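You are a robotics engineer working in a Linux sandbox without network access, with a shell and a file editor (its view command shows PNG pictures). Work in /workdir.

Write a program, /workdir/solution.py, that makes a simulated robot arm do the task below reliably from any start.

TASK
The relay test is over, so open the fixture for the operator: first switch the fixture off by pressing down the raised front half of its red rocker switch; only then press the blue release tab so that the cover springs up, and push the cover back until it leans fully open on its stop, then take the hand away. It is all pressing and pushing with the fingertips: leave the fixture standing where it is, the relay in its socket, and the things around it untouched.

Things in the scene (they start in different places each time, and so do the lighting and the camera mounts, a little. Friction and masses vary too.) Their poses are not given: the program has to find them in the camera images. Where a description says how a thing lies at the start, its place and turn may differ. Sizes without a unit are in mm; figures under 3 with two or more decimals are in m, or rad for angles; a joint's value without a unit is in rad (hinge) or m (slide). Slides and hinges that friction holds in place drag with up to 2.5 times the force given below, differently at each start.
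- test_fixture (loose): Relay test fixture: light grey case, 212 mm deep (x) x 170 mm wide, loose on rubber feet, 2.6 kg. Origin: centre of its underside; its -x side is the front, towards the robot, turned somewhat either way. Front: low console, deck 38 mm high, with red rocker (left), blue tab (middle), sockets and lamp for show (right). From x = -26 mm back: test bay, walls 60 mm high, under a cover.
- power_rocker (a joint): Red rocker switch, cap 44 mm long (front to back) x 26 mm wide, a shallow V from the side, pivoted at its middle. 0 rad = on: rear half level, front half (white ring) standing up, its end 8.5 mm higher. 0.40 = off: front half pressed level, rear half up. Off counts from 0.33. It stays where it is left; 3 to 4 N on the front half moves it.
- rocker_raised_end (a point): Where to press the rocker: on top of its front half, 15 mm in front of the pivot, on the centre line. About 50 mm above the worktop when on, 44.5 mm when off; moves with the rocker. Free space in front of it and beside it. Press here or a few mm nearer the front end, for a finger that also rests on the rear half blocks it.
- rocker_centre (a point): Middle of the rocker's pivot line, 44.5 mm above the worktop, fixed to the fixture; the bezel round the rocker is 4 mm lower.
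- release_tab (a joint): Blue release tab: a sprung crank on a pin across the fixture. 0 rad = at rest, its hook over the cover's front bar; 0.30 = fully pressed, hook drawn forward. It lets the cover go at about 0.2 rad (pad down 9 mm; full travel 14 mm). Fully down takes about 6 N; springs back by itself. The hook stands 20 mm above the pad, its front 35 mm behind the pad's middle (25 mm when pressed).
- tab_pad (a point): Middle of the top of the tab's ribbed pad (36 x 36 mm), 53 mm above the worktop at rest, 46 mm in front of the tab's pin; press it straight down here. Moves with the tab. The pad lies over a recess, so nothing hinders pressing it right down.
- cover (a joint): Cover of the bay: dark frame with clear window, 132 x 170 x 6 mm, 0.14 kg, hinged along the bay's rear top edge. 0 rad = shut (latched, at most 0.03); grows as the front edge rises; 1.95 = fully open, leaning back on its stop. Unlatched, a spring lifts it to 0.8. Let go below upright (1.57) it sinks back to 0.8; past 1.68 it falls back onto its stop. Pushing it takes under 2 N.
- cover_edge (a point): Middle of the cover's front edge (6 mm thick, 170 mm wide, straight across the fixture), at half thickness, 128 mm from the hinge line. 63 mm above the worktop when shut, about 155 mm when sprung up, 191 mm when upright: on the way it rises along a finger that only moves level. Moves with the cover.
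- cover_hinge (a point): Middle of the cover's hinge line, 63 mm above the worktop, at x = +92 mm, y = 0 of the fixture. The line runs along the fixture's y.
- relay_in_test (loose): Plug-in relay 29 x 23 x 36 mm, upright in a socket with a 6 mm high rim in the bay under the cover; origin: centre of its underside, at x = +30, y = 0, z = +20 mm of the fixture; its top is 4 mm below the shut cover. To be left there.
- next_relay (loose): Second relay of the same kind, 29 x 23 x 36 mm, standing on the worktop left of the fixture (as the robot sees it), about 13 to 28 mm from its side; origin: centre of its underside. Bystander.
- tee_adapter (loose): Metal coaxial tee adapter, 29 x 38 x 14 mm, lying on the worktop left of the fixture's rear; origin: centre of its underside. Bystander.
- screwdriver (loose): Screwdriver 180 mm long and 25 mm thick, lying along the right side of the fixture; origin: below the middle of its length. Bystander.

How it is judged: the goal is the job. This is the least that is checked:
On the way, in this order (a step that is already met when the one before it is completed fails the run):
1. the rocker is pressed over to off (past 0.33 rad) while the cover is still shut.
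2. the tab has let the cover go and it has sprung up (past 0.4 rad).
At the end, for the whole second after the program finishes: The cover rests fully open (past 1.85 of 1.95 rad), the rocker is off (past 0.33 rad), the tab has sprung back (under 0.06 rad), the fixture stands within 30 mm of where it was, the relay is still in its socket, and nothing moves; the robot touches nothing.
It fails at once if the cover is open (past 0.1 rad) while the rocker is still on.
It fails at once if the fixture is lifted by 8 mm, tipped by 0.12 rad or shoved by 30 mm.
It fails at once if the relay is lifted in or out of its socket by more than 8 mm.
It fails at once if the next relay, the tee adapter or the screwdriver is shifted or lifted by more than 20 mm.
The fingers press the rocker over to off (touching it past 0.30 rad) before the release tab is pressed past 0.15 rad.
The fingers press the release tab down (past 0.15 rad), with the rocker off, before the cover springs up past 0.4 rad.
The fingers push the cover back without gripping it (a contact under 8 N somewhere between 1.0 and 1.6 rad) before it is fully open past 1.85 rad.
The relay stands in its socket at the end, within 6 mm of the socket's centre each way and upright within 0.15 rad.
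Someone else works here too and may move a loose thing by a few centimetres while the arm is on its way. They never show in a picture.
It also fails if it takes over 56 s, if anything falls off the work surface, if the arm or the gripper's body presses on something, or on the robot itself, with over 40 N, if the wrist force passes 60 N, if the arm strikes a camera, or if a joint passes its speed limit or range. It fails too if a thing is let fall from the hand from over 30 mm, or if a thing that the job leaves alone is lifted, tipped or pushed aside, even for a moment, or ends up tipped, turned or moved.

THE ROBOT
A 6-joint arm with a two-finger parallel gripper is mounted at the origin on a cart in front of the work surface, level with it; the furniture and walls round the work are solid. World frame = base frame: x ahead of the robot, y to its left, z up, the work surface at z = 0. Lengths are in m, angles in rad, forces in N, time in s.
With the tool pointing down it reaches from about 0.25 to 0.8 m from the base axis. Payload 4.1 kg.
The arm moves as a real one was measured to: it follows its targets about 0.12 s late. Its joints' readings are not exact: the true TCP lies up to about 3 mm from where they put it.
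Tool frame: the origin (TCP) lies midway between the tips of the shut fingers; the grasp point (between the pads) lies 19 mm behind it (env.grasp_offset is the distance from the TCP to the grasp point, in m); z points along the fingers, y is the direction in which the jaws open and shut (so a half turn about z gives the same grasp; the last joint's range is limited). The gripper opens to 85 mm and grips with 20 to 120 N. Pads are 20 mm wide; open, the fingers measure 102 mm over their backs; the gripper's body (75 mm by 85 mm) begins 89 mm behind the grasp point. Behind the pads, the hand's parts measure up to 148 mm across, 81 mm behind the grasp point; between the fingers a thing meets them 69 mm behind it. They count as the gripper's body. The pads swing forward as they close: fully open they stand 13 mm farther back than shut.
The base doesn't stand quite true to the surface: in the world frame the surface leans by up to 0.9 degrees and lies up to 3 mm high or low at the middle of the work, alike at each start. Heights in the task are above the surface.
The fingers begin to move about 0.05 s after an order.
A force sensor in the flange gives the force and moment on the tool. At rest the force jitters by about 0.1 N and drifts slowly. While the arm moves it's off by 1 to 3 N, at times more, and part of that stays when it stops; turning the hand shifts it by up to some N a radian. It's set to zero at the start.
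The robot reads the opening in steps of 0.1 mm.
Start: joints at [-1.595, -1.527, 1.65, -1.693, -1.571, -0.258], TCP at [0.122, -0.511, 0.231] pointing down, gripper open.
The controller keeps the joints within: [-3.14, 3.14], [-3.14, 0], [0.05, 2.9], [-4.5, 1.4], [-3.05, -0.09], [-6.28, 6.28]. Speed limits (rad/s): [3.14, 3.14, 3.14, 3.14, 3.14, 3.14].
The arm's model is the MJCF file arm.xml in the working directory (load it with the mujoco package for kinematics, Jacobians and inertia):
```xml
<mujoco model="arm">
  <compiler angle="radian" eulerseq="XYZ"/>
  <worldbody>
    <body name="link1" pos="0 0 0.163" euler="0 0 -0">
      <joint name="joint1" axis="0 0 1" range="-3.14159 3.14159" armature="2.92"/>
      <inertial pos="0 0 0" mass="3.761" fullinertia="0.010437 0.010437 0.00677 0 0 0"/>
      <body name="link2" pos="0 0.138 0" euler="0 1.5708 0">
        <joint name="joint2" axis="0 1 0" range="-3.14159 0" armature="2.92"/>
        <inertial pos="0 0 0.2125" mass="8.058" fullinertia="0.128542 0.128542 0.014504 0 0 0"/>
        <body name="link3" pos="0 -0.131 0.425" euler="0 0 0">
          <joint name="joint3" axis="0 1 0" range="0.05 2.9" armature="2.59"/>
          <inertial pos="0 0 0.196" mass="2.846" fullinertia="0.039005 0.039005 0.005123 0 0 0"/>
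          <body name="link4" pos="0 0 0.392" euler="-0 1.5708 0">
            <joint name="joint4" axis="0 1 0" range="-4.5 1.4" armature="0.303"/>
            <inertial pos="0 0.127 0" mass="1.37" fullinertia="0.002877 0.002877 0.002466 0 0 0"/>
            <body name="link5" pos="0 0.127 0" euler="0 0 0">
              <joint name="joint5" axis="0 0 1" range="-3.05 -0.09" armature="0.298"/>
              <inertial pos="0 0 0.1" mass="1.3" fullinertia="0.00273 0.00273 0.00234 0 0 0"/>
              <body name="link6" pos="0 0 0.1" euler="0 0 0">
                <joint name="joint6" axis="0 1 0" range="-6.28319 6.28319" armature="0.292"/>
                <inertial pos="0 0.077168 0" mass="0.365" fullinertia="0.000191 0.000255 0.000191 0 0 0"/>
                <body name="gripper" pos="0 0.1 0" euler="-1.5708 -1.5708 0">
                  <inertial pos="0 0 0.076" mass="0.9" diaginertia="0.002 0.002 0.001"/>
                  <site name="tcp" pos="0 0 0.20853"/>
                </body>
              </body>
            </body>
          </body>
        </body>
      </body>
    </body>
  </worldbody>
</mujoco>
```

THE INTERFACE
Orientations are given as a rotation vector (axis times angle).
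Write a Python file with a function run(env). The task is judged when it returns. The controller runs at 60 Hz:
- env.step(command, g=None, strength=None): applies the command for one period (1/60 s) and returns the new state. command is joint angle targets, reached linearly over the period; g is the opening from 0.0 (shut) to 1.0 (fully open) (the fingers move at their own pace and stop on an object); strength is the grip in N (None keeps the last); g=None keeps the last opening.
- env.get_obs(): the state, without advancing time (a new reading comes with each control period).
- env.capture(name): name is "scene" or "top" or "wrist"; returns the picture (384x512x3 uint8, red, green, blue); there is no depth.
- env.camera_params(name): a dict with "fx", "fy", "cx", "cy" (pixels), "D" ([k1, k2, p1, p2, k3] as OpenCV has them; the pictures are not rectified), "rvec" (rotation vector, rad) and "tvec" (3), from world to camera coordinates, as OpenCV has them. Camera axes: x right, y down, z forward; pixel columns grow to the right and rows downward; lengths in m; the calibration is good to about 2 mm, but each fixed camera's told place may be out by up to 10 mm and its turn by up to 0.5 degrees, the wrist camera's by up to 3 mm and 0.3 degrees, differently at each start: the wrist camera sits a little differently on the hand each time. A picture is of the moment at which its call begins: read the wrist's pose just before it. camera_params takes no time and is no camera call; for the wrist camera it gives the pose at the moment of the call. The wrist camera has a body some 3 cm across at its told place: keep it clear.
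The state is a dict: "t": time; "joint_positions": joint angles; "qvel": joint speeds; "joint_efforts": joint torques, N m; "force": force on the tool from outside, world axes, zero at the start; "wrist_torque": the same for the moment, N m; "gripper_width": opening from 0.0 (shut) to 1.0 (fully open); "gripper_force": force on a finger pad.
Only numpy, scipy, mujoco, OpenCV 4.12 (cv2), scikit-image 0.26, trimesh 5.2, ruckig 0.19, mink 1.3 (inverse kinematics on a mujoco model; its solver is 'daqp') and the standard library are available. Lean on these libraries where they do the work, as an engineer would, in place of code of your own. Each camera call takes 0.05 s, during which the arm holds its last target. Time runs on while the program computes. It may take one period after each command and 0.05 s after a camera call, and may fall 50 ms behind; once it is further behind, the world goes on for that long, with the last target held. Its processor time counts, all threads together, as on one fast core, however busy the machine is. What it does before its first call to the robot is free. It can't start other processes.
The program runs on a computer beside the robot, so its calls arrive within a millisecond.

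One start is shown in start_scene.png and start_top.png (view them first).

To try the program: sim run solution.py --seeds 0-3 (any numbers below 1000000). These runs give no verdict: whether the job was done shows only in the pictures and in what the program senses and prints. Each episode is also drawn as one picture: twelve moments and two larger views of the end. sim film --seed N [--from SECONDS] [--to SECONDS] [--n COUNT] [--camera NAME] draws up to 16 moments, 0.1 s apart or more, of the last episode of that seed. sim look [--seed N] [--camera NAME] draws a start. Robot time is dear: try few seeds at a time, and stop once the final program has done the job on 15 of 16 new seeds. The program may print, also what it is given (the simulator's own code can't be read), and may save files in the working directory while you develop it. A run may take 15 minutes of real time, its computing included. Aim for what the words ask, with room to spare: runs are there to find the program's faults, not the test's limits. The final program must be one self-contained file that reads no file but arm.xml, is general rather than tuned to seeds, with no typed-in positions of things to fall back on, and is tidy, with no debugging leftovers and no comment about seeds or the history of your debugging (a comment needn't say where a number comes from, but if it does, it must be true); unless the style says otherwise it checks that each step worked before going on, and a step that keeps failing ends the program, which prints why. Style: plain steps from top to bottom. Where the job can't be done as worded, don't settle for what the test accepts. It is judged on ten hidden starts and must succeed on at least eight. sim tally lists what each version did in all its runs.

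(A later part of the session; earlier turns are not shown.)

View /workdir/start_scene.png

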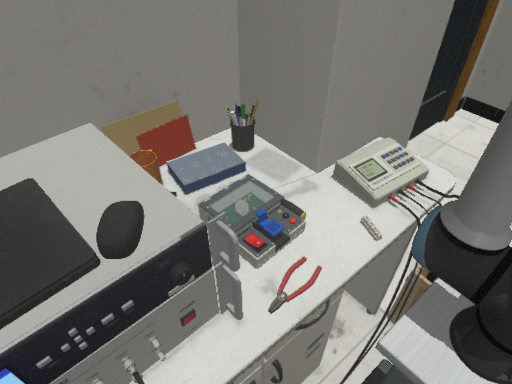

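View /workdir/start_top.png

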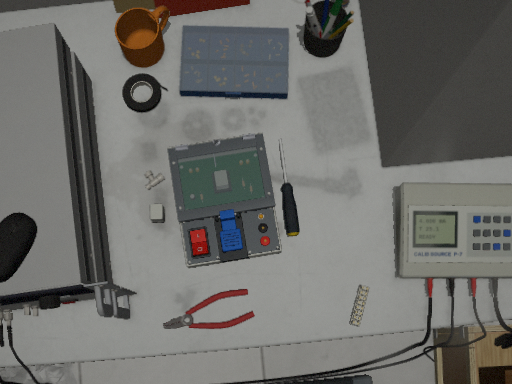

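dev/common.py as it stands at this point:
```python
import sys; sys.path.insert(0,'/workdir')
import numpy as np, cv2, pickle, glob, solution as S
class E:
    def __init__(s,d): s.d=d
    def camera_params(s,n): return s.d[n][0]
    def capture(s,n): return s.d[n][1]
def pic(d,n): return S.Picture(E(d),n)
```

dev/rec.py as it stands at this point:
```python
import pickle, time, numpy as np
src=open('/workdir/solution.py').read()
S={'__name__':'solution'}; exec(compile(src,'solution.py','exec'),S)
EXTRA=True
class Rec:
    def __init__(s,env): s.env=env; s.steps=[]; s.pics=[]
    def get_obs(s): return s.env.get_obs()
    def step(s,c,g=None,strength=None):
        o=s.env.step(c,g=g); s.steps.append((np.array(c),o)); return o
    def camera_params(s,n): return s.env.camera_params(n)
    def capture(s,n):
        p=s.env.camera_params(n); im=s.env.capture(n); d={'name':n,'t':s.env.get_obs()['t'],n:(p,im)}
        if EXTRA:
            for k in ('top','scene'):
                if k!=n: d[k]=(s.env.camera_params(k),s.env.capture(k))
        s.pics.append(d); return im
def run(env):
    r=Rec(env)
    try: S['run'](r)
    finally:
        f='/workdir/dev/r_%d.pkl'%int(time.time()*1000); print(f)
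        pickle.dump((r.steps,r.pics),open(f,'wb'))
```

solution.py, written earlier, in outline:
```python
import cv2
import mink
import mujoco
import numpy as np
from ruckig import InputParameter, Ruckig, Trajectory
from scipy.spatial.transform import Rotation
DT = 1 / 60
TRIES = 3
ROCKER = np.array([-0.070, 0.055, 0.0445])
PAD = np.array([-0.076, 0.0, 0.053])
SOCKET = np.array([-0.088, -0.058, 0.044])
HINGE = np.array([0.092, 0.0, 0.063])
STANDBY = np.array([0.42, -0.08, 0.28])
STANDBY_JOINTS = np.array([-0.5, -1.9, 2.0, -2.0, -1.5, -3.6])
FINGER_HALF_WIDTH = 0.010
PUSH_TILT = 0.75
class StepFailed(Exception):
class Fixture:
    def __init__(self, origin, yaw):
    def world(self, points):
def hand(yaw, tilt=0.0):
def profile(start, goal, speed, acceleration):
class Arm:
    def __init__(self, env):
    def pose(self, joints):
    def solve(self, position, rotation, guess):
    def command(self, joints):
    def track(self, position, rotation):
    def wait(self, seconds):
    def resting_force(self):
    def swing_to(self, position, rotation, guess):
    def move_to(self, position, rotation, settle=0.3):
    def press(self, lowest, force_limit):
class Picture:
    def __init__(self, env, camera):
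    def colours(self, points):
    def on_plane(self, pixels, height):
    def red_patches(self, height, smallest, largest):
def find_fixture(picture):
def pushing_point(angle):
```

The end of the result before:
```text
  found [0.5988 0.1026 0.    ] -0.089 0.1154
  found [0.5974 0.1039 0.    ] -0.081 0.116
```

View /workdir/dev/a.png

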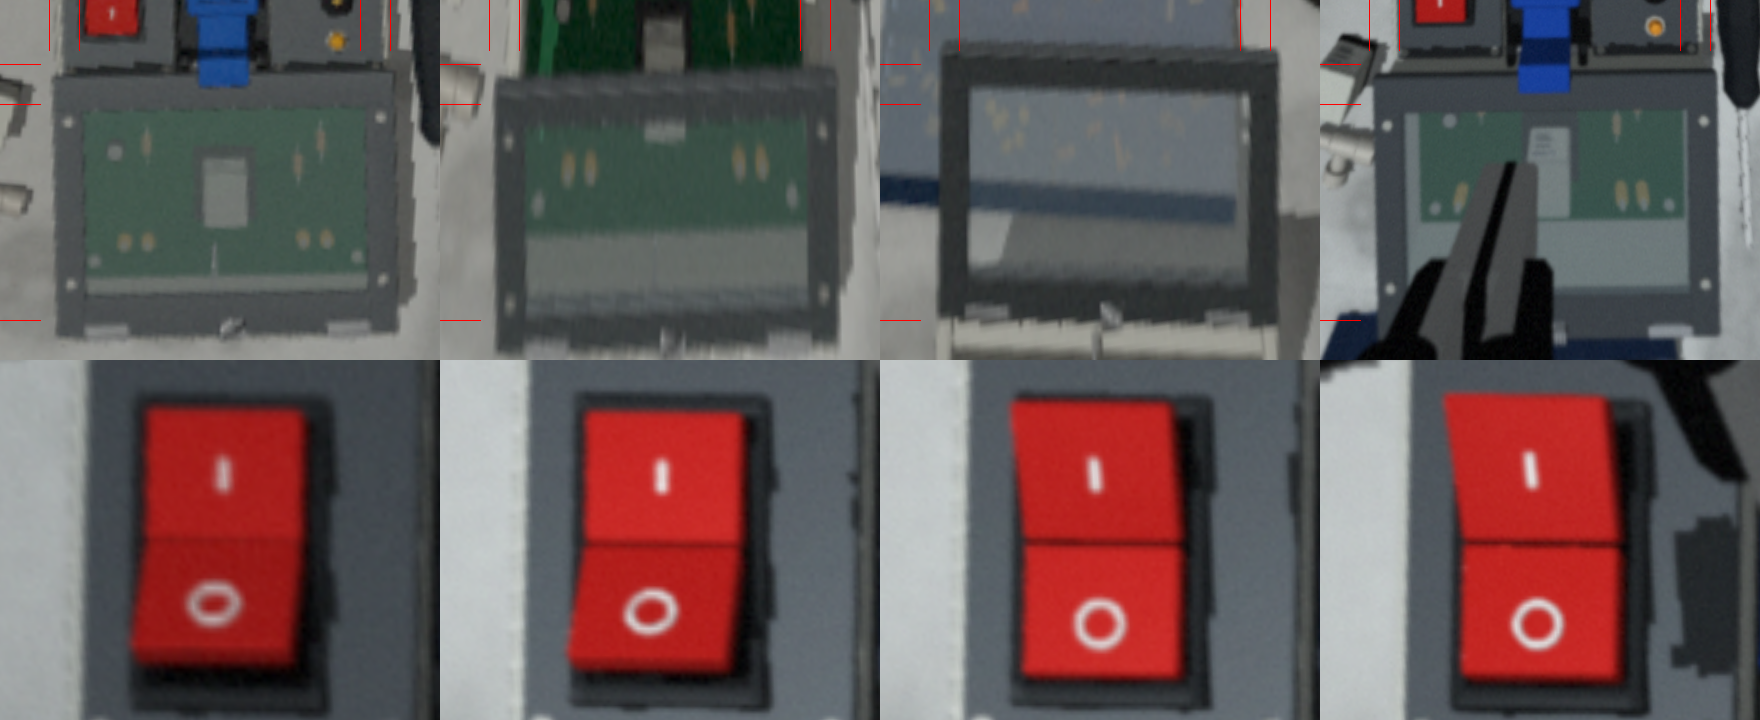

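```bash
cd /workdir; cat > solution.py <<'E'
"""Open the relay test fixture: rocker off, release tab down, cover back, hand away.

All work is done with the tips of the shut fingers. The top camera finds the fixture roughly
and reads the cover's angle; the wrist camera finds it exactly and reads the rocker's angle.
Lengths are in m, angles in rad, forces in N.
"""
import cv2
import mink
import mujoco
import numpy as np
from ruckig import InputParameter, Ruckig, Trajectory
from scipy.spatial.transform import Rotation

DT = 1 / 60
TRIES = 3

# The fixture's parts in its own frame (x to the rear, y to the left, z up).
ROCKER = np.array([-0.074, 0.056, 0.0445])   # middle of the pivot line
PAD = np.array([-0.080, 0.0, 0.053])         # middle of the blue pad
SOCKET = np.array([-0.091, -0.058, 0.044])   # red socket, used as a landmark
HINGE = np.array([0.092, 0.0, 0.063])
RING_RADIUS, DASH_RADIUS = 0.0132, 0.0115    # the rocker's white marks, from its pivot
ROCKER_TRAVEL = 0.40

# What counts as done.
ROCKER_OFF, COVER_SPRUNG, COVER_OPEN = 0.33, 0.4, 1.85

# Fingertip positions in the fixture's frame.
SURVEY = np.array([PAD[0], 0.0, 0.20])                # wide view, clear of the raised cover
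CLOSE_LOOK = np.array([PAD[0] + 0.010, 0.0, 0.10])    # rocker and socket show beside the fingers
ROCKER_PRESS = ROCKER + [-0.019, 0.0, 0.0085]         # the whole tip is in front of the pivot
PAD_PRESS = PAD + [-0.004, 0.0, 0.0]

# The arm's rest, out of the top camera's view of the fixture, and the posture to reach it in:
# elbow up, wrist camera on the robot's side of the hand.
STANDBY = np.array([0.42, -0.08, 0.28])
STANDBY_POSTURE = np.array([-0.5, -1.9, 2.0, -2.0, -1.5, -3.6])

LOOK_TILT = 0.3        # fingers lean this far forward to look ...
PUSH_TILT = 0.75       # ... and this far to get under the cover
HOVER = 0.013          # a press starts this far above the part
PRESS_SPEED = 0.007
ROCKER_FORCE, TAB_FORCE = 17.0, 11.0    # more than each takes, so reached only on its stop
PUSH_FORCE_LIMIT, BUMP_FORCE = 10.0, 25.0


class StepFailed(Exception):
    """A step cannot be completed; the message says why."""


class Fixture:
    """Where the fixture stands."""

    def __init__(self, origin, yaw):
        self.origin, self.yaw = origin, yaw

    def world(self, points):
        turned = Rotation.from_euler("z", self.yaw).apply(np.reshape(points, (-1, 3)))
        return self.origin + turned.reshape(np.shape(points))


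# ---------------------------------------------------------------- moving

def hand(yaw, tilt=0.0):
    """Tool orientation: fingers down, leaning forward by tilt in the direction yaw."""
    return Rotation.from_euler("ZY", [yaw, np.pi - tilt])


def profile(start, goal, speed, acceleration):
    """Jerk-limited rest-to-rest motion, one row per control period."""
    request = InputParameter(len(start))
    request.current_position, request.target_position = start, goal
    request.max_velocity, request.max_acceleration = speed, acceleration
    request.max_jerk = 8 * np.asarray(acceleration)
    trajectory = Trajectory(len(start))
    Ruckig(len(start)).calculate(request, trajectory)
    times = np.append(np.arange(DT, trajectory.duration, DT), trajectory.duration)
    return np.array([trajectory.at_time(t)[0] for t in times])


class Arm:
    """The arm, driven with its fingers shut."""

    def __init__(self, env):
        self.env = env
        self.kinematics = mink.Configuration(mujoco.MjModel.from_xml_path("arm.xml"))
        self.task = mink.FrameTask("tcp", "site", position_cost=1.0, orientation_cost=1.0)
        self.state = env.get_obs()
        self.target = np.array(self.state["joint_positions"])

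    def target_pose(self):
        self.kinematics.update(self.target)
        pose = self.kinematics.get_transform_frame_to_world("tcp", "site")
        return pose.translation(), Rotation.from_matrix(pose.rotation().as_matrix())

    def solve(self, position, rotation, guess):
        self.kinematics.update(guess)
        self.task.set_target(mink.SE3.from_rotation_and_translation(
            mink.SO3.from_matrix(rotation.as_matrix()), position))
        for _ in range(40):
            step = mink.solve_ik(self.kinematics, [self.task], 1.0, "daqp", damping=1e-6)
            self.kinematics.integrate_inplace(step, 1.0)
            if np.linalg.norm(self.task.compute_error(self.kinematics)) < 2e-5:
                return self.kinematics.q.copy()
        raise StepFailed(f"the arm cannot reach {np.round(position, 3)}")

    def command(self, joints):
        self.target = joints
        self.state = self.env.step(joints, g=0.0)

    def wait(self, seconds):
        for _ in range(round(seconds / DT)):
            self.command(self.target)

    def follow(self, poses, force_limit, axes=(0, 1, 2)):
        """Go through poses; halt and return False if the force along axes changes by force_limit."""
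        zero = np.array(self.state["force"])
        for position, rotation in poses:
            self.command(self.solve(position, rotation, self.target))
            if np.linalg.norm(np.take(self.state["force"] - zero, axes)) > force_limit:
                self.command(np.array(self.state["joint_positions"]))
                return False
        return True

    def swing_to(self, position, rotation, posture):
        """Move in joint space."""
        goal = self.solve(position, rotation, posture)
        for joints in profile(self.target, goal, [1.0] * 5 + [2.0], [2.0] * 5 + [4.0]):
            self.command(joints)

    def move_to(self, position, rotation):
        """Move in a straight line through free space."""
        start, start_rotation = self.target_pose()
        turn = (rotation * start_rotation.inv()).as_rotvec()
        length = max(np.linalg.norm(position - start), 0.25 * np.linalg.norm(turn), 1e-4)
        poses = ((start + share * (position - start), Rotation.from_rotvec(share * turn) * start_rotation)
                 for share in profile([0.0], [length], [0.2], [0.6])[:, 0] / length)
        if not self.follow(poses, BUMP_FORCE):
            raise StepFailed("the hand bumped into something")

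    def look(self, camera):
        """Let the arm come to rest and take a picture."""
        self.wait(0.3)
        return Picture(self.env, camera)


# ---------------------------------------------------------------- seeing

class Picture:
    """A camera picture with its calibration."""

    def __init__(self, env, camera):
        p = env.camera_params(camera)
        self.rgb = env.capture(camera).astype(np.float32)
        self.matrix = np.array([[p["fx"], 0, p["cx"]], [0, p["fy"], p["cy"]], [0, 0, 1]])
        self.distortion, self.rvec, self.tvec = (np.array(p[k], float) for k in ("D", "rvec", "tvec"))
        self.to_world = Rotation.from_rotvec(self.rvec).inv()
        self.eye = -self.to_world.apply(self.tvec)

    def pixels(self, points):
        flat = cv2.projectPoints(points.reshape(-1, 3), self.rvec, self.tvec, self.matrix, self.distortion)[0]
        return flat.reshape(*points.shape[:-1], 2)

    def colours(self, points):
        pixels = self.pixels(points).reshape(-1, points.shape[-2], 2).astype(np.float32)
        return cv2.remap(self.rgb, pixels, None, cv2.INTER_LINEAR).reshape(points.shape)

    def on_plane(self, pixels, height):
        flat = cv2.undistortPoints(pixels.astype(float), self.matrix, self.distortion).reshape(-1, 2)
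        rays = self.to_world.apply(np.column_stack([flat, np.ones(len(flat))]))
        return (self.eye + rays * (height - self.eye[2]) / rays[:, 2:])[:, :2]

    def red_patches(self, height, smallest, largest):
        """Centres (world x, y) of the red patches of a given area in mm^2, taken to lie at height."""
        r, g, b = cv2.split(self.rgb)
        red = (r > 2.0 * np.maximum(g, b)) & (r > 30)
        outlines, _ = cv2.findContours(red.astype(np.uint8), cv2.RETR_EXTERNAL, cv2.CHAIN_APPROX_SIMPLE)
        centres = []
        for outline in outlines:
            if cv2.contourArea(outline) > 12:
                m = cv2.moments((1000 * self.on_plane(outline, height)).astype(np.float32))
                if smallest < m["m00"] < largest:
                    centres.append(np.array([m["m10"], m["m01"]]) / m["m00"] / 1000)
        return centres


def grid(first, second):
    """All pairs of the two lists of values, one pair per row."""
    return np.stack(np.meshgrid(first, second), axis=-1).reshape(-1, 2)


def level_patch(xs, ys):
    return np.pad(grid(xs, ys), [(0, 0), (0, 1)])


def cover_point(angle, radius, y=0.0):
    """Fixture-frame point in the cover's middle plane, radius away from the hinge line."""
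    return HINGE + np.stack(np.broadcast_arrays(-radius * np.cos(angle), y, radius * np.sin(angle)), axis=-1)


def find_sockets(picture):
    return picture.red_patches(SOCKET[2], 80, 330)


def find_fixture(picture):
    """Find a red rocker and a red socket the right way apart with the blue pad between, or None."""
    span = (ROCKER - SOCKET)[:2]
    pad = PAD + level_patch([-0.012, -0.006, 0.0], [-0.012, -0.006, 0.0, 0.006, 0.012])
    sockets = find_sockets(picture)
    for rocker in picture.red_patches(ROCKER[2] + 0.002, 750, 1500):
        for socket in sockets:
            seen = rocker - socket
            if abs(np.linalg.norm(seen) - np.linalg.norm(span)) > 0.008:
                continue
            yaw = np.arctan2(span[0] * seen[1] - span[1] * seen[0], span @ seen)
            origin = np.append(rocker, ROCKER[2]) - Rotation.from_euler("z", yaw).apply(ROCKER)
            fixture = Fixture(origin, yaw)
            r, g, b = picture.colours(fixture.world(pad)).T
            if np.mean((b > 1.4 * g) & (b > 2 * r)) > 0.5:
                return fixture
    return None


def still_in_place(picture, fixture):
    expected = fixture.world(SOCKET)[:2]
    return any(np.linalg.norm(socket - expected) < 0.006 for socket in find_sockets(picture))


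def rocker_angle(picture, fixture):
    """The rocker's angle, from how its white ring and dash lie to each other in a slanting view."""
    marks = []
    for xs in (np.linspace(-0.0195, -0.005, 30), np.linspace(0.005, 0.0195, 30)):
        points = fixture.world(ROCKER + level_patch(xs, np.linspace(-0.008, 0.008, 33)))
        r, g, _ = picture.colours(points).T
        whiteness = g / np.maximum(r, 1)
        weights = np.maximum(whiteness - np.median(whiteness) - 0.15, 1e-9)
        marks.append(np.average(picture.pixels(points), axis=0, weights=weights))
    angles = np.arange(-0.1, 0.5, 0.005)
    front = ROCKER_TRAVEL - angles
    ring = ROCKER + RING_RADIUS * np.column_stack([-np.cos(front), 0 * front, np.sin(front)])
    dash = ROCKER + DASH_RADIUS * np.column_stack([np.cos(angles), 0 * angles, np.sin(angles)])
    expected = picture.pixels(fixture.world(ring)) - picture.pixels(fixture.world(dash))
    return angles[np.argmin(np.linalg.norm(expected - (marks[0] - marks[1]), axis=1))]


def cover_angle(picture, fixture):
    """The angle at which the cover's frame is most even in colour and most unlike what borders it."""
    across = np.concatenate([np.linspace(-0.065, -0.020, 10), np.linspace(0.020, 0.065, 10)])
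    along = np.linspace(0.030, 0.100, 10)
    frame = np.vstack([grid([0.111, 0.115, 0.119, 0.123, 0.126], across), grid(along, [-0.0775, 0.0775])])
    border = np.vstack([grid([0.098, 0.103, 0.134, 0.139], across), grid(along, [-0.093, -0.062, 0.062, 0.093])])
    angles = np.arange(0.0, 2.1, 0.02)
    on_frame, on_border = (picture.colours(fixture.world(cover_point(angles[:, None], *points.T)))
                           for points in (frame, border))
    typical = np.median(on_frame, axis=1, keepdims=True)
    frame_spread, border_contrast = (np.minimum(np.linalg.norm(c - typical, axis=2), 30).mean(axis=1)
                                     for c in (on_frame, on_border))
    return angles[np.argmax(border_contrast - frame_spread)]


# ---------------------------------------------------------------- the job's steps

def look_from_standby(arm):
    """Take the hand away; return the fixture and its cover's angle as the top camera sees them."""
    arm.move_to(STANDBY, hand(0.0, LOOK_TILT))
    for _ in range(TRIES):
        picture = arm.look("top")
        fixture = find_fixture(picture)
        if fixture:
            return fixture, cover_angle(picture, fixture)
    raise StepFailed("the top camera does not find the fixture")


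def survey(arm, fixture):
    """Find the fixture with the wrist camera, from well above where it was last seen."""
    for _ in range(TRIES):
        arm.move_to(fixture.world(SURVEY), hand(fixture.yaw, LOOK_TILT))
        found = find_fixture(arm.look("wrist"))
        if found:
            return found
        fixture, _ = look_from_standby(arm)
    raise StepFailed("the wrist camera does not find the fixture")


def look_closely(arm, fixture):
    """Return the fixture and its rocker's angle as the wrist camera sees them from just above the tab."""
    for _ in range(TRIES):
        arm.move_to(fixture.world(CLOSE_LOOK), hand(fixture.yaw))
        picture = arm.look("wrist")
        found = find_fixture(picture)
        if found and np.linalg.norm(found.world(PAD) - fixture.world(PAD)) < 0.008:
            return found, rocker_angle(picture, found)
        fixture = found or survey(arm, fixture)
    raise StepFailed("the fixture is not where it was seen a moment before")


def press(arm, fixture, point, depth, force):
    """Press point down until force is met, at most by depth; do nothing if the fixture has been moved."""
    down = hand(fixture.yaw)
    above = fixture.world([point[0], point[1], CLOSE_LOOK[2]])
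    # Rocker and pad both swing forward as they sink: going along with them keeps the drag small.
    slant = np.array([-0.2, 0.0, -1.0])
    hover = fixture.world(point - HOVER * slant)
    arm.move_to(above, down)
    arm.move_to(hover, down)
    if still_in_place(arm.look("wrist"), fixture):
        stroke = np.arange(-HOVER, depth, PRESS_SPEED * DT)
        arm.follow(((fixture.world(point + s * slant), down) for s in stroke), force, axes=[2])
        arm.wait(0.3)
        arm.move_to(hover, down)
    arm.move_to(above, down)


def push_cover(arm, fixture):
    """Carry the cover's front bar on the fingertips along its arc until it tips over onto its stop."""
    lean = hand(fixture.yaw, PUSH_TILT)
    tip_to_upper_edge = 0.010 * np.array([np.cos(PUSH_TILT), 0.0, np.sin(PUSH_TILT)])

    def tip(angle):
        to_underside = -0.003 * np.array([np.sin(angle), 0.0, np.cos(angle)])
        return fixture.world(cover_point(angle, 0.116) + to_underside - tip_to_upper_edge)

    arc = profile([0.55], [1.84], [0.4], [1.5])[:, 0]
    arm.move_to(tip(arc[0]), lean)
    if still_in_place(arm.look("wrist"), fixture):
        arm.follow(((tip(angle), lean) for angle in arc), PUSH_FORCE_LIMIT)
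        arm.wait(0.4)
    arm.move_to(fixture.world(SURVEY), lean)


def open_fixture(arm):
    # 1. Find the fixture.
    arm.swing_to(STANDBY, hand(0.0, LOOK_TILT), STANDBY_POSTURE)
    fixture, _ = look_from_standby(arm)
    fixture = survey(arm, fixture)
    fixture, rocker = look_closely(arm, fixture)
    print(f"fixture at {np.round(fixture.origin[:2], 3)}, turned {fixture.yaw:.2f}; rocker at {rocker:.2f}")

    # 2. Switch it off.
    for _ in range(TRIES):
        press(arm, fixture, ROCKER_PRESS, 0.018, ROCKER_FORCE)
        fixture, rocker = look_closely(arm, fixture)
        print(f"rocker at {rocker:.2f}")
        if rocker > ROCKER_OFF:
            break
    else:
        raise StepFailed("the rocker does not go over to off, so the cover is left shut")

    # 3. Release the cover.
    for _ in range(TRIES):
        press(arm, fixture, PAD_PRESS, 0.022, TAB_FORCE)
        arm.move_to(fixture.world(SURVEY), hand(fixture.yaw, LOOK_TILT))
        fixture, cover = look_from_standby(arm)
        print(f"cover at {cover:.2f}")
        if cover > COVER_SPRUNG:
            break
        fixture, _ = look_closely(arm, survey(arm, fixture))
    else:
        raise StepFailed("the cover does not spring up when the tab is pressed")

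    # 4. Push it back onto its stop and take the hand away.
    for _ in range(TRIES):
        push_cover(arm, survey(arm, fixture))
        fixture, cover = look_from_standby(arm)
        print(f"cover at {cover:.2f}")
        if cover > COVER_OPEN:
            break
    else:
        raise StepFailed("the cover does not stay fully open")


def run(env):
    arm = Arm(env)
    try:
        open_fixture(arm)
        print("done: the fixture is off and open")
    except StepFailed as reason:
        print(f"stopped: {reason}")
    arm.wait(0.3)
E
cat > dev/v5.py <<'E'
from common import *
import time
steps,pics=pickle.load(open(sorted(glob.glob('dev/r_*.pkl'))[0],'rb'))
ft=S.find_fixture(pic(pics[0],'top'))
for i in (0,6,8,9):
    t=time.process_time(); a=S.cover_angle(pic(pics[i],'top'),ft); print('cover',i,a,time.process_time()-t)
for i in (1,2,4,5,6,8):
    t=time.process_time(); P=pic(pics[i],'wrist'); f=S.find_fixture(P); 
    if f: print(i,f.origin,f.yaw,S.rocker_angle(P,f),time.process_time()-t)
f=S.find_fixture(pic(pics[2],'wrist'))
for i in (3,5,7):
    P=pic(pics[i],'wrist'); print(i,[1000*(s-f.world(S.SOCKET)[:2]) for s in S.find_sockets(P)])
for fn in sorted(glob.glob('dev/p0_*.pkl')):
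    P=pic(pickle.load(open(fn,'rb')),'top'); f=S.find_fixture(P); print(f.origin,f.yaw,S.cover_angle(P,f))
E
python dev/v5.py
```

```text
cover 0 1.12 0.03456563399999979
cover 6 0.8 0.03409116599999984
cover 8 1.94 0.03390537399999993
cover 9 1.94 0.03354517499999998
1 [0.601286  0.1010528 0.       ] -0.09830505247824899 0.005000000000000088 0.022791009999999945
2 [0.60073494 0.10188069 0.        ] -0.09043881312726051 0.015000000000000097 0.016070969000000046
4 [6.00936679e-01 1.01722089e-01 6.93889390e-18] -0.09203770594456927 0.38500000000000045 0.015602151000000175
5 [0.60111251 0.1019177  0.        ] -0.09568116036932946 0.40500000000000047 0.016083660000000055
6 [0.60168377 0.10077188 0.        ] -0.10204935922353132 0.39500000000000046 0.023264441000000025
8 [ 6.01641578e-01  1.00762791e-01 -6.93889390e-18] -0.10213580603974244 0.4100000000000005 0.029455326999999976
3 [array([ 24.83785489, 102.18029997]), array([ 0.12920644, -0.48511144])]
5 [array([-0.14463838, -0.52064768])]
7 [array([-0.78013283, -1.32626472])]
[5.78761096e-01 4.86209763e-02 6.93889390e-18] -0.23018878095757844 1.1400000000000001
[0.54632661 0.15698463 0.        ] -0.1418153444332677 0.14
[5.47772692e-01 4.50062141e-02 6.93889390e-18] 0.25565343949617975 1.2
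[6.02169238e-01 1.00585142e-01 6.93889390e-18] -0.09793622960443309 1.12
[0.51966137 0.05025218 0.        ] -0.08649685107881643 0.14
[0.56212367 0.10089387 0.        ] 0.15728183041814564 0.02
```

```bash
cd /workdir; cat > dev/v6.py <<'E'
from common import *
from solution import grid, cover_point
def curve(picture,fixture,mode):
    across = np.concatenate([np.linspace(-0.060, -0.020, 9), np.linspace(0.020, 0.060, 9)])
    along = np.linspace(0.030, 0.100, 10)
    frame = np.vstack([grid([0.111, 0.115, 0.119, 0.123, 0.126], across), grid(along, [-0.0775, 0.0775])])
    border = np.vstack([grid([0.098, 0.103, 0.134, 0.139], across), grid(along, [-0.093, -0.062, 0.062, 0.093])])
    angles = np.arange(0.0, 2.1, 0.02)
    F, B = (picture.colours(fixture.world(cover_point(angles[:, None], *points.T))) for points in (frame, border))
    def feat(c):
        l=np.log(c+8); m=l.mean(-1,keepdims=True); return np.concatenate([m,(l-m)*mode],-1)
    F,B=feat(F),feat(B)
    t=np.median(F,axis=1,keepdims=True); t[...,1:]=0
    fs,bc=(np.minimum(np.linalg.norm(c-t,axis=2),0.6).mean(1) for c in (F,B))
    return angles,bc-fs
cases=[]
steps,pics=pickle.load(open(sorted(glob.glob('dev/r_*.pkl'))[0],'rb'))
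ft=S.find_fixture(pic(pics[0],'top'))
for i in (6,8,9): cases.append((pic(pics[i],'top'),ft))
for fn in sorted(glob.glob('dev/p0_*.pkl')):
    P=pic(pickle.load(open(fn,'rb')),'top'); cases.append((P,S.find_fixture(P)))
for mode in (2,3,4):
  print(mode)
  for P,f in cases:
    a,s=curve(P,f,mode); k=s.argmax(); far=np.abs(a-a[k])>0.3
    print('  %.2f %.2f | rival %.2f %.2f'%(a[k],s[k],a[far][s[far].argmax()],s[far].max()))
E
python dev/v6.py
```

```text
2
  0.80 0.35 | rival 1.64 0.12
  1.96 0.45 | rival 1.12 0.17
  1.96 0.44 | rival 1.12 0.16
  0.14 0.20 | rival 1.30 0.13
  0.14 0.34 | rival 1.84 0.15
  0.18 0.21 | rival 1.20 0.12
  0.14 0.21 | rival 1.64 0.12
  0.16 0.20 | rival 1.16 0.13
  0.16 0.23 | rival 1.16 0.13
3
  0.80 0.38 | rival 1.12 0.12
  1.96 0.41 | rival 1.12 0.15
  1.96 0.40 | rival 1.12 0.14
  0.02 0.26 | rival 1.30 0.12
  0.02 0.40 | rival 1.84 0.14
  0.04 0.22 | rival 1.20 0.13
  0.02 0.25 | rival 1.12 0.13
  0.00 0.25 | rival 1.16 0.14
  0.04 0.25 | rival 1.16 0.14
4
  0.80 0.35 | rival 1.12 0.12
  1.96 0.37 | rival 0.04 0.12
  1.96 0.36 | rival 0.04 0.12
  0.02 0.27 | rival 1.14 0.12
  0.02 0.41 | rival 1.18 0.13
  0.04 0.25 | rival 1.20 0.14
  0.02 0.25 | rival 1.12 0.14
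  0.00 0.30 | rival 1.16 0.15
  0.02 0.27 | rival 1.16 0.15
```

```bash
cd /workdir; python - <<'E'
s=open('solution.py').read()
a=s.index('def cover_angle'); b=s.index('# ---------------------------------------------------------------- the job')
s=s[:a]+'''def cover_angle(picture, fixture):
    """The angle at which the cover's frame is most evenly grey and most unlike what borders it."""
    across = np.concatenate([np.linspace(-0.060, -0.020, 9), np.linspace(0.020, 0.060, 9)])
    along = np.linspace(0.030, 0.100, 10)
    frame = np.vstack([grid([0.111, 0.115, 0.119, 0.123, 0.126], across), grid(along, [-0.0775, 0.0775])])
    border = np.vstack([grid([0.098, 0.103, 0.134, 0.139], across), grid(along, [-0.093, -0.062, 0.062, 0.093])])
    radius, y = np.vstack([frame, border]).T
    angles = np.arange(0.0, 2.1, 0.02)
    colour = np.log(picture.colours(fixture.world(cover_point(angles[:, None], radius, y))) + 8)
    brightness = colour.mean(axis=2)
    tint = np.linalg.norm(colour - brightness[..., None], axis=2)
    frame_brightness = np.median(brightness[:, :len(frame)], axis=1, keepdims=True)
    unlike = np.minimum(np.hypot(brightness - frame_brightness, 3 * tint), 0.6)
    return angles[np.argmax(unlike[:, len(frame):].mean(axis=1) - unlike[:, :len(frame)].mean(axis=1))]


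'''+s[b:]
open('solution.py','w').write(s)
E
sed -i 's/EXTRA=True/EXTRA=False/' dev/rec.py; python dev/v5.py | grep -v '^[0-9] '; sim run dev/rec.py --seeds 1-6
```

```text
cover 0 0.02 0.04223040800000022
cover 6 0.8 0.027860423999999995
cover 8 1.96 0.026430686999999953
cover 9 1.96 0.02681564599999997
[5.78761096e-01 4.86209763e-02 6.93889390e-18] -0.23018878095757844 0.02
[0.54632661 0.15698463 0.        ] -0.1418153444332677 0.02
[5.47772692e-01 4.50062141e-02 6.93889390e-18] 0.25565343949617975 0.04
[6.02169238e-01 1.00585142e-01 6.93889390e-18] -0.09793622960443309 0.02
[0.51966137 0.05025218 0.        ] -0.08649685107881643 0.0
[0.56212367 0.10089387 0.        ] 0.15728183041814564 0.04
seed 1: ran (35.4 s)
  peaks (forces smoothed over 0.04 s; joint_speed as a share of its limit): {'wrist_N': 20.96, 'joint_speed': 0.63}
  printed:
    fixture at [0.557 0.143], turned -0.14; rocker at 0.03
    rocker at 0.40
    cover at 0.80
    cover at 1.96
    done: the fixture is off and open
    /workdir/dev/r_1799216153189.pkl
seed 2: ran (34.03 s)
  peaks (forces smoothed over 0.04 s; joint_speed as a share of its limit): {'wrist_N': 19.98, 'joint_speed': 0.63}
  printed:
    fixture at [0.575 0.046], turned -0.23; rocker at -0.00
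    rocker at 0.38
    cover at 0.80
    cover at 1.96
    done: the fixture is off and open
    /workdir/dev/r_1799216150857.pkl
seed 3: ran (33.18 s)
  peaks (forces smoothed over 0.04 s; joint_speed as a share of its limit): {'wrist_N': 19.86, 'joint_speed': 0.63}
  printed:
    fixture at [0.55  0.053], turned 0.25; rocker at 0.01
    rocker at 0.39
    cover at 0.80
    cover at 1.96
    done: the fixture is off and open
    /workdir/dev/r_1799216148259.pkl
seed 4: ran (34.37 s)
  peaks (forces smoothed over 0.04 s; joint_speed as a share of its limit): {'wrist_N': 19.86, 'joint_speed': 0.63}
  printed:
    fixture at [0.572 0.098], turned 0.17; rocker at 0.02
    rocker at 0.39
    cover at 0.80
    cover at 1.94
    done: the fixture is off and open
    /workdir/dev/r_1799216157319.pkl
seed 5: ran (33.57 s)
  peaks (forces smoothed over 0.04 s; joint_speed as a share of its limit): {'wrist_N': 21.89, 'joint_speed': 0.65}
  printed:
    fixture at [0.521 0.052], turned -0.08; rocker at -0.00
    rocker at 0.38
    cover at 0.80
    cover at 1.94
    done: the fixture is off and open
    /workdir/dev/r_1799216227974.pkl
seed 6: ran (35.18 s)
  peaks (forces smoothed over 0.04 s; joint_speed as a share of its limit): {'wrist_N': 18.96, 'joint_speed': 0.63}
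  printed:
    fixture at [0.565 0.166], turned 0.20; rocker at 0.04
    rocker at 0.42
    cover at 0.80
    cover at 1.96
    done: the fixture is off and open
    /workdir/dev/r_1799216234866.pkl
seed 1 drawn, picture: /workdir/pics/film_14_1.png
seed 2 drawn, picture: /workdir/pics/film_14_2.png
seed 3 drawn, picture: /workdir/pics/film_14_3.png
seed 4 drawn, picture: /workdir/pics/film_14_4.png
seed 5 drawn, picture: /workdir/pics/film_14_5.png
seed 6 drawn, picture: /workdir/pics/film_14_6.png
6 run
```

```bash
cd /workdir; cat > dev/an.py <<'E'
from common import *
import mujoco
m=mujoco.MjModel.from_xml_path('arm.xml'); d=mujoco.MjData(m)
def fk(q): d.qpos[:]=q; mujoco.mj_kinematics(m,d); return d.site_xpos[0].copy()
files=sorted(glob.glob('dev/r_*.pkl'))[int(sys.argv[1]):]
rows=[]
for fn in files:
    steps,pics=pickle.load(open(fn,'rb')); print(fn,len(pics))
    T=np.array([o['t'] for c,o in steps]); P=np.array([fk(o['joint_positions']) for c,o in steps]); F=np.array([o['force'] for c,o in steps])
    Q=np.array([o['joint_positions'] for c,o in steps])
    s=''
    for x in pics:
        f=S.find_fixture(pic(x,x['name']))
        s+=' %s@%.1f:%s'%(x['name'][0],x['t'],'-' if f is None else '%.0f,%.0f,%.2f'%(*(1000*f.origin[:2]),f.yaw))
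    print(s)
    low=P[:,2]<0.0665; idx=np.flatnonzero(low); segs=np.split(idx,np.flatnonzero(np.diff(idx)>30)+1)
    for g in segs:
        z=F[g[:30]].mean(0); dF=F[g]-z; k=np.argmax(dF[:,2]>2)
        print('   press: touch %.1f stop %.1f  mid F %s peak %s'%(1000*P[g[k],2],1000*P[g,2].min(),np.abs(dF[k:k+50]).max(0).round(1),np.abs(dF).max(0).round(1)))
    t0=[x['t'] for x in pics if x['name']=='wrist'][-1]; g=(T>t0)&(T<t0+3.9); print('   push max dF %.1f'%np.linalg.norm(F[g]-F[g][0],axis=1).max(),' qmin',Q.min(0).round(2),'qmax',Q.max(0).round(2))
    # wall corner clearance of wrist-1 housing and hand
    best=9
    for q in Q[::4]:
        fk(q); ax=d.xmat[4].reshape(3,3)[:,1]
        for p in (d.xpos[4],d.xpos[4]-0.03*ax,d.xpos[5],d.xpos[6],d.xpos[7],d.site_xpos[0]):
            best=min(best,np.hypot(max(0.565-p[0],0),max(p[1]+0.12,0)))
    print('   link axis to wall %.0f mm'%(1000*best))
    w=[x for x in pics if x['name']=='wrist']; t=[x for x in pics if x['name']=='top']
    rows.append(np.hstack([w[2]['wrist'][1][130:330,180:400],w[3]['wrist'][1][100:300,220:440],w[4]['wrist'][1][130:330,180:400],cv2.resize(w[-1]['wrist'][1],(267,200))]+[x['top'][1][50:280,150:410][15:215] for x in (t[0],t[-2],t[-1])]))
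cv2.imwrite('dev/a.png',np.vstack(rows[:8])[...,::-1])
if len(rows)>8: cv2.imwrite('dev/b.png',np.vstack(rows[8:])[...,::-1])
E
python dev/an.py 1
```

View /workdir/dev/a.png

View /workdir/pics/film_14_3.png

```text
dev/r_1799216148259.pkl 10
 t@2.8:548,45,0.25 w@4.3:550,52,0.24 w@5.7:550,53,0.25 w@7.4:- w@12.8:550,52,0.25 w@14.2:550,53,0.24 t@21.7:548,45,0.26 w@23.2:550,52,0.25 w@24.6:550,51,0.23 t@31.6:548,45,0.25
   press: touch 56.3 stop 47.9  mid F [4.5 0.8 6.1] peak [ 9.   1.  20.8]
   press: touch 56.0 stop 43.4  mid F [3.9 0.8 4.9] peak [ 4.2  1.6 14.6]
   push max dF 1.4  qmin [-1.6  -2.11  1.65 -3.1  -1.57 -3.82] qmax [-0.11 -1.43  2.52 -1.69 -1.04 -0.26]
   link axis to wall 146 mm
dev/r_1799216150857.pkl 10
 t@2.8:579,48,-0.23 w@4.6:576,46,-0.24 w@5.9:575,46,-0.23 w@7.7:- w@13.1:575,46,-0.24 w@14.6:575,46,-0.24 t@22.1:579,48,-0.23 w@23.9:575,46,-0.24 w@25.2:576,45,-0.25 t@32.4:579,48,-0.23
   press: touch 56.0 stop 47.4  mid F [3.9 0.6 5.8] peak [ 8.7  1.  20.5]
   press: touch 56.1 stop 43.8  mid F [4.1 0.8 5.2] peak [ 4.7  1.2 13.4]
   push max dF 1.3  qmin [-1.6  -2.05  1.65 -3.25 -1.68 -3.77] qmax [-0.02 -1.35  2.43 -1.69 -1.39 -0.26]
   link axis to wall 140 mm
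dev/r_1799216153189.pkl 10
 t@2.8:546,157,-0.14 w@5.0:558,143,-0.14 w@6.3:557,143,-0.14 w@8.1:- w@13.4:558,143,-0.14 w@14.9:558,143,-0.14 t@22.7:546,157,-0.14 w@24.9:558,143,-0.15 w@26.2:- t@33.8:546,157,-0.14
   press: touch 56.7 stop 48.1  mid F [4.2 0.5 6.6] peak [ 8.6  1.7 21.5]
   press: touch 56.2 stop 44.3  mid F [4.2 0.5 4.9] peak [ 5.2  1.  14.1]
   push max dF 1.6  qmin [-1.6  -2.08  1.65 -3.23 -1.79 -3.77] qmax [ 0.18 -1.35  2.4  -1.69 -1.39 -0.26]
   link axis to wall 146 mm
dev/r_1799216157319.pkl 10
 t@2.8:562,101,0.16 w@4.6:574,98,0.16 w@6.0:572,98,0.17 w@7.7:- w@13.1:573,98,0.16 w@14.6:572,98,0.16 t@22.3:562,101,0.16 w@24.1:574,98,0.16 w@25.5:574,96,0.15 t@32.8:562,101,0.16
   press: touch 56.0 stop 47.8  mid F [4.1 1.  6.6] peak [ 8.4  1.  21. ]
   press: touch 56.0 stop 43.0  mid F [3.6 0.7 4.7] peak [ 5.3  1.2 13.5]
   push max dF 1.3  qmin [-1.6  -2.07  1.65 -3.21 -1.57 -3.77] qmax [ 0.01 -1.36  2.47 -1.69 -1.26 -0.26]
   link axis to wall 146 mm
dev/r_1799216227974.pkl 10
 t@2.8:520,50,-0.09 w@4.5:522,51,-0.09 w@5.8:521,52,-0.08 w@7.5:- w@12.9:522,52,-0.08 w@14.3:522,51,-0.09 t@21.9:519,51,-0.08 w@23.5:522,51,-0.09 w@24.9:522,50,-0.10 t@32.0:520,51,-0.08
   press: touch 56.8 stop 48.0  mid F [4.5 0.8 6.6] peak [ 9.4  0.9 22.3]
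   press: touch 56.1 stop 43.0  mid F [2.9 0.8 4.1] peak [ 4.7  1.3 14.1]
   push max dF 1.7  qmin [-1.6  -2.17  1.65 -3.25 -1.57 -3.77] qmax [-0.04 -1.48  2.58 -1.69 -1.35 -0.26]
   link axis to wall 146 mm
dev/r_1799216234866.pkl 10
 t@2.8:562,161,0.20 w@4.9:566,165,0.19 w@6.2:565,166,0.20 w@8.0:- w@13.3:565,166,0.19 w@14.7:565,166,0.19 t@22.6:562,161,0.20 w@24.6:565,165,0.19 w@26.0:565,165,0.18 t@33.6:562,161,0.20
   press: touch 56.6 stop 48.2  mid F [3.7 1.1 5.2] peak [ 8.4  1.6 19.6]
   press: touch 56.3 stop 44.0  mid F [3.4 1.  4.7] peak [ 4.4  1.  14. ]
   push max dF 1.4  qmin [-1.6  -2.08  1.65 -3.24 -1.57 -3.77] qmax [ 0.14 -1.34  2.46 -1.69 -1.32 -0.26]
   link axis to wall 146 mm
```

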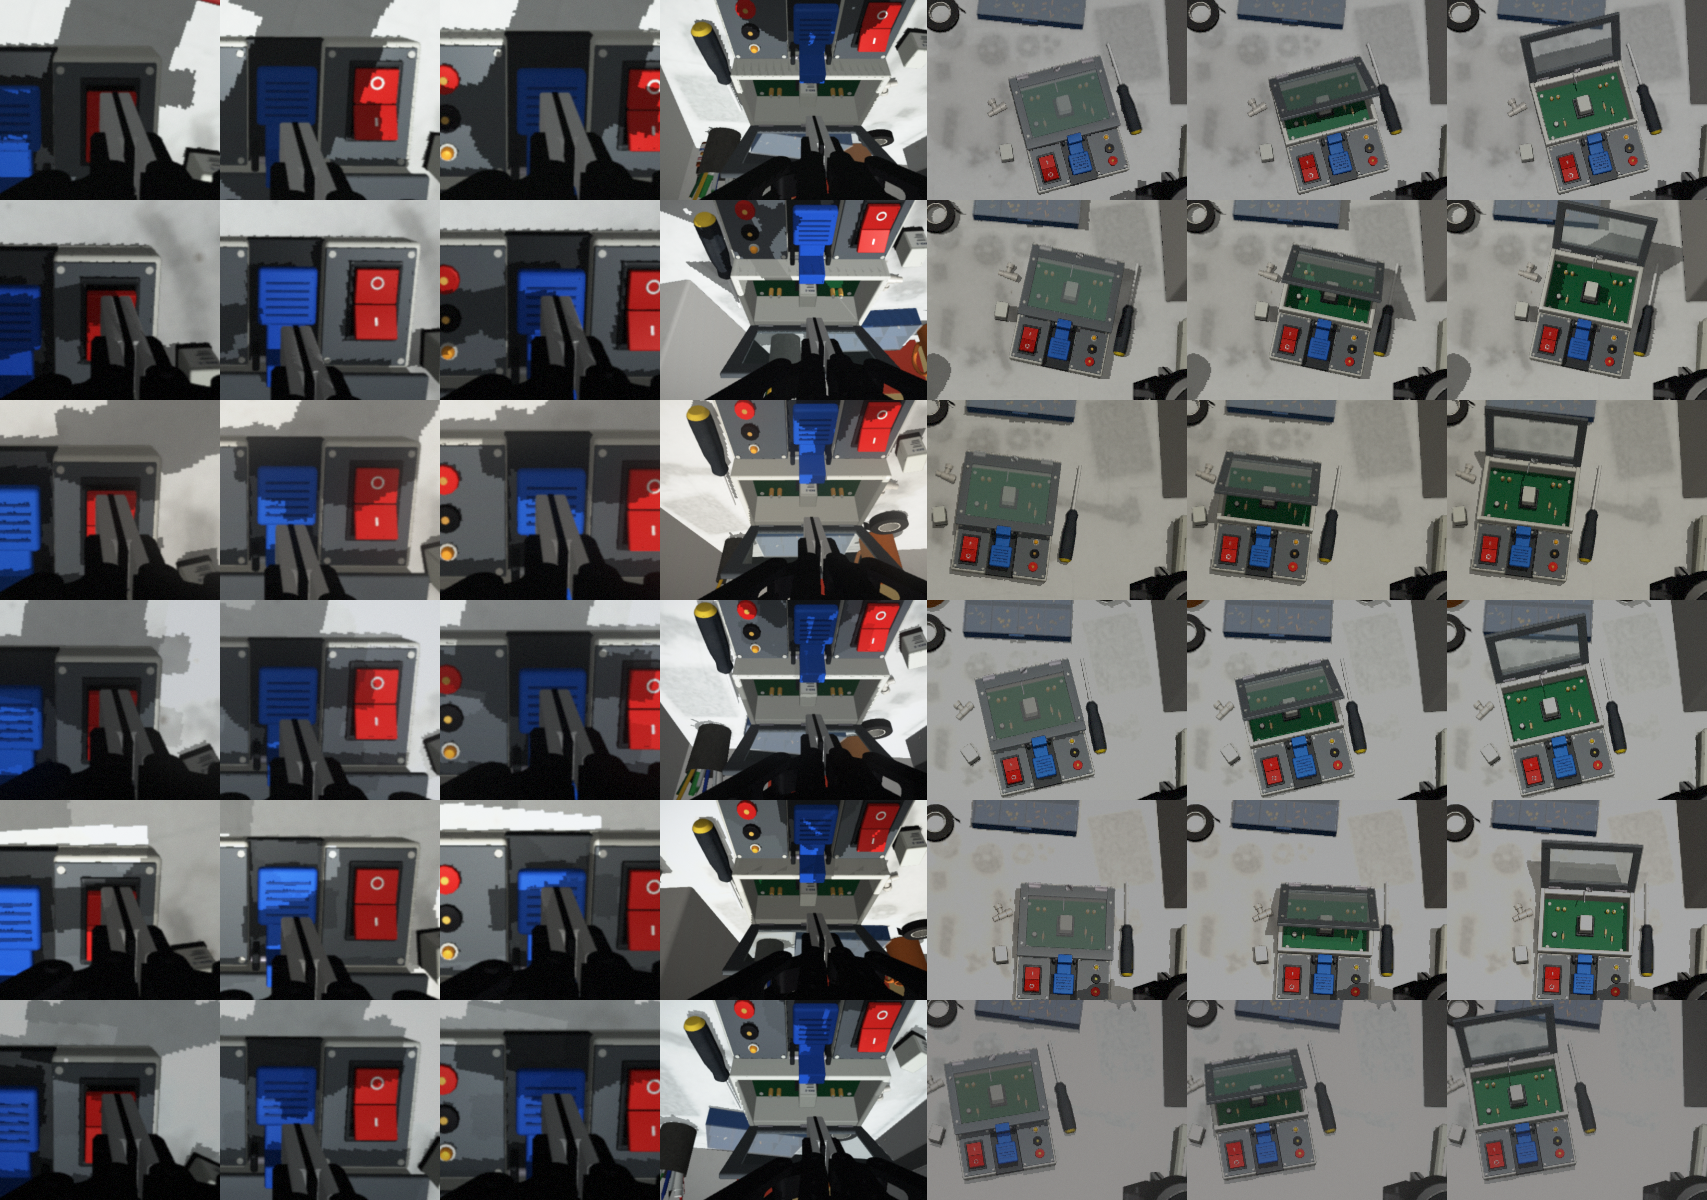

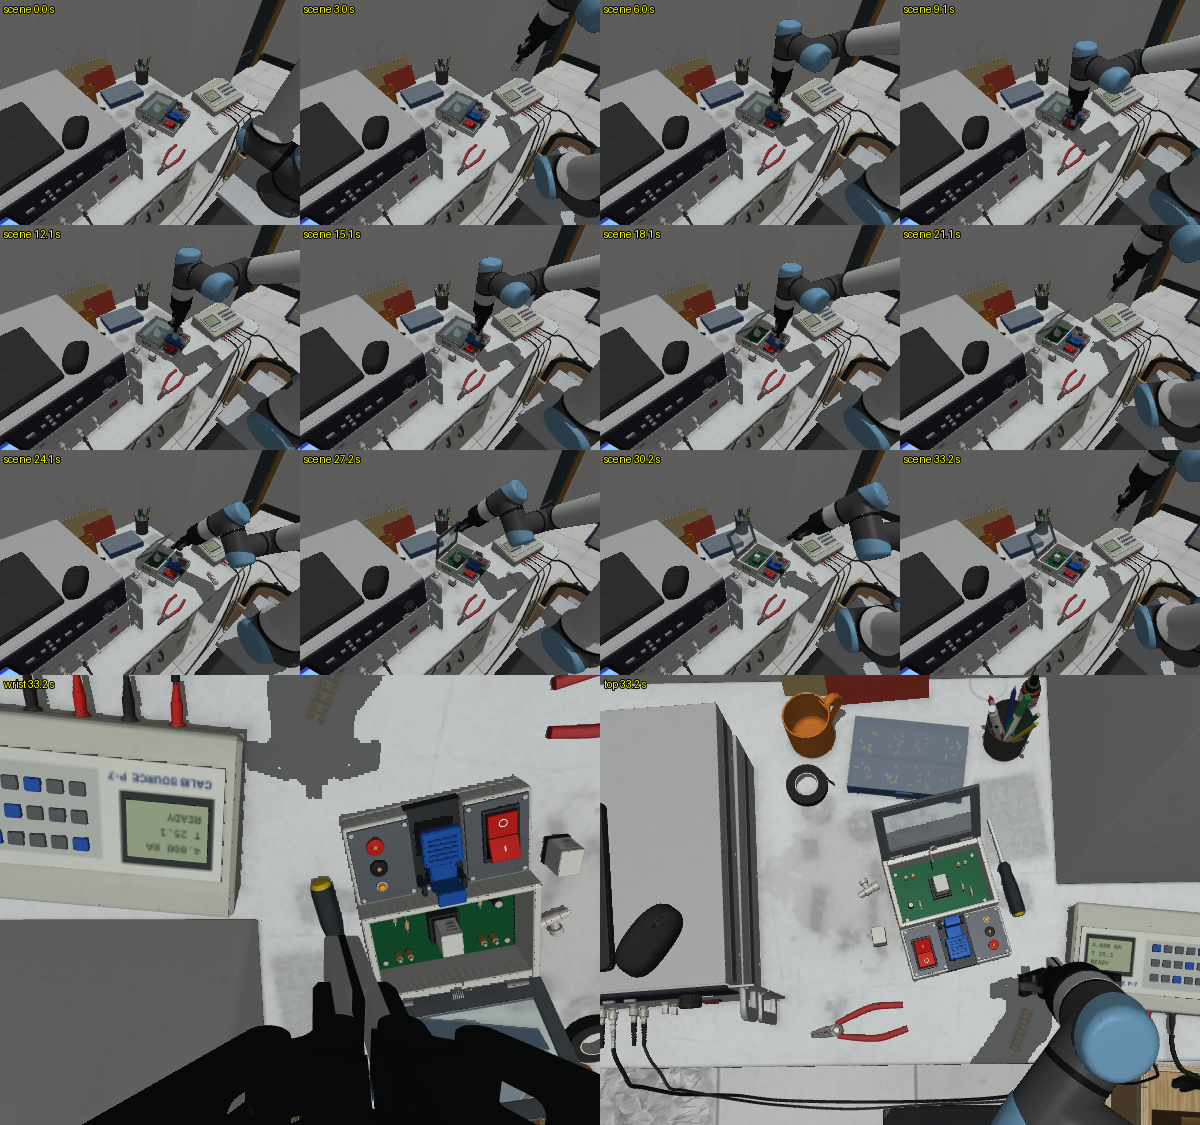

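```bash
cd /workdir; python - <<'E'
s=open('solution.py').read()
s=s.replace("STANDBY = np.array([0.42, -0.08, 0.28])","STANDBY = np.array([0.41, -0.15, 0.28])")
s=s.replace("np.array([-0.5, -1.9, 2.0, -2.0, -1.5, -3.6])","np.array([-0.7, -1.9, 2.0, -2.0, -1.5, -3.8])")
s=s.replace('''    arm.move_to(above, down)
    arm.move_to(hover, down)
    if still_in_place(arm.look("wrist"), fixture):
        stroke''','''    for station in (above, hover):
        arm.move_to(station, down)
        if not still_in_place(arm.look("wrist"), fixture):
            print("the fixture has been moved: not pressing")
            break
    else:
        stroke''')
s=s.replace('''    if still_in_place(arm.look("wrist"), fixture):
        arm.follow(((tip(angle), lean) for angle in arc), PUSH_FORCE_LIMIT)
        arm.wait(0.4)
''','''    arm.wait(0.2)
    arm.follow(((tip(angle), lean) for angle in arc), PUSH_FORCE_LIMIT)
    arm.wait(0.4)
''')
s=s.replace("going along with them keeps the drag small","going along with them lessens the drag")
open('solution.py','w').write(s)
E
cat > dev/v7.py <<'E'
from common import *
for fn in sorted(glob.glob('dev/r_*.pkl'))[1:]:
    steps,pics=pickle.load(open(fn,'rb')); out=[]
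    for x in pics:
        P=pic(x,x['name']); f=S.find_fixture(P)
        if not f: continue
        c=np.vstack([P.colours(f.world(S.ROCKER+S.level_patch([-0.015,0,0.015],[-0.009,0.009]))),P.colours(f.world(S.SOCKET+S.level_patch([-0.004,0.004],[-0.004,0.004])))])
        b=P.colours(f.world(S.PAD+S.level_patch([-0.012,-0.006,0],[-0.012,-0.006,0,0.006,0.012])))
        ar=lambda h,lo,hi,ref:[a for a in range(lo,hi,10) if any(np.linalg.norm(p-f.world(ref)[:2])<0.005 for p in P.red_patches(h,a,a+10))][:1]
        out.append('%s R%.0f x%.1f blue%.1f %s%s'%(x['name'][0],c[:,0].min(),np.median(c[:,0]/c[:,1:].max(1)),np.mean((b[:,2]>1.4*b[:,1])&(b[:,2]>2*b[:,0])),ar(0.0465,700,1600,S.ROCKER),ar(0.044,60,340,S.SOCKET)))
    print(' | '.join(out[:6]))
E
python dev/v7.py
cat > dev/fake.py <<'E'
exec(open('/workdir/dev/rec.py').read())
import cv2
class Fake(Rec):
    """The first four pictures show the world displaced, as if the fixture were moved just before the press."""
    def camera_params(s,n):
        p=dict(s.env.camera_params(n))
        if len(s.pics)<4: p['tvec']=p['tvec']-cv2.Rodrigues(p['rvec'])[0]@np.array([-0.02,-0.035,0])
        return p
def run(env): S['run'](Fake(env))
E
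sim run dev/fake.py --seeds 7
```

```text
t R115 x4.5 blue1.0 [1050][170] | w R71 x5.9 blue1.0 [1150][210] | w R90 x5.5 blue1.0 [1180][200] | w R73 x5.0 blue1.0 [1260][200] | w R64 x5.1 blue0.5 [1320][210] | t R133 x4.2 blue1.0 [1090][160]
t R117 x5.4 blue1.0 [1090][170] | w R133 x6.2 blue1.0 [1120][210] | w R120 x6.0 blue1.0 [1140][210] | w R101 x5.2 blue1.0 [1230][200] | w R84 x5.0 blue0.8 [1260][210] | t R111 x5.4 blue1.0 [1130][170]
t R113 x5.6 blue1.0 [1100][180] | w R153 x4.3 blue1.0 [1130][210] | w R106 x4.3 blue1.0 [1170][210] | w R84 x4.3 blue1.0 [1260][210] | w R116 x4.8 blue0.8 [1300][210] | t R122 x5.3 blue1.0 [1130][180]
t R116 x4.1 blue1.0 [1070][170] | w R135 x5.2 blue1.0 [1120][200] | w R100 x4.4 blue1.0 [1140][190] | w R87 x4.5 blue1.0 [1210][190] | w R109 x5.0 blue0.5 [1250][200] | t R120 x4.0 blue1.0 [1090][170]
t R107 x5.1 blue1.0 [1050][170] | w R109 x5.6 blue1.0 [1130][200] | w R110 x5.6 blue1.0 [1150][200] | w R92 x5.0 blue1.0 [1240][200] | w R82 x5.0 blue0.5 [1270][200] | t R108 x4.8 blue1.0 [1060][170]
t R124 x2.8 blue1.0 [1000][150] | w R121 x5.6 blue1.0 [1160][210] | w R95 x5.4 blue1.0 [1170][200] | w R93 x5.7 blue1.0 [1270][200] | w R78 x5.3 blue0.7 [1310][210] | t R122 x2.8 blue1.0 [1040][150]
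seed 7: ran (41.53 s)
  peaks (forces smoothed over 0.04 s; joint_speed as a share of its limit): {'wrist_N': 20.47, 'joint_speed': 0.63}
  printed:
    fixture at [0.543 0.107], turned 0.19; rocker at 0.05
    the fixture has been moved: not pressing
    rocker at 0.06
    rocker at 0.39
    cover at 0.80
    cover at 1.96
    done: the fixture is off and open
seed 7 drawn, picture: /workdir/pics/film_15_7.png
1 run
```

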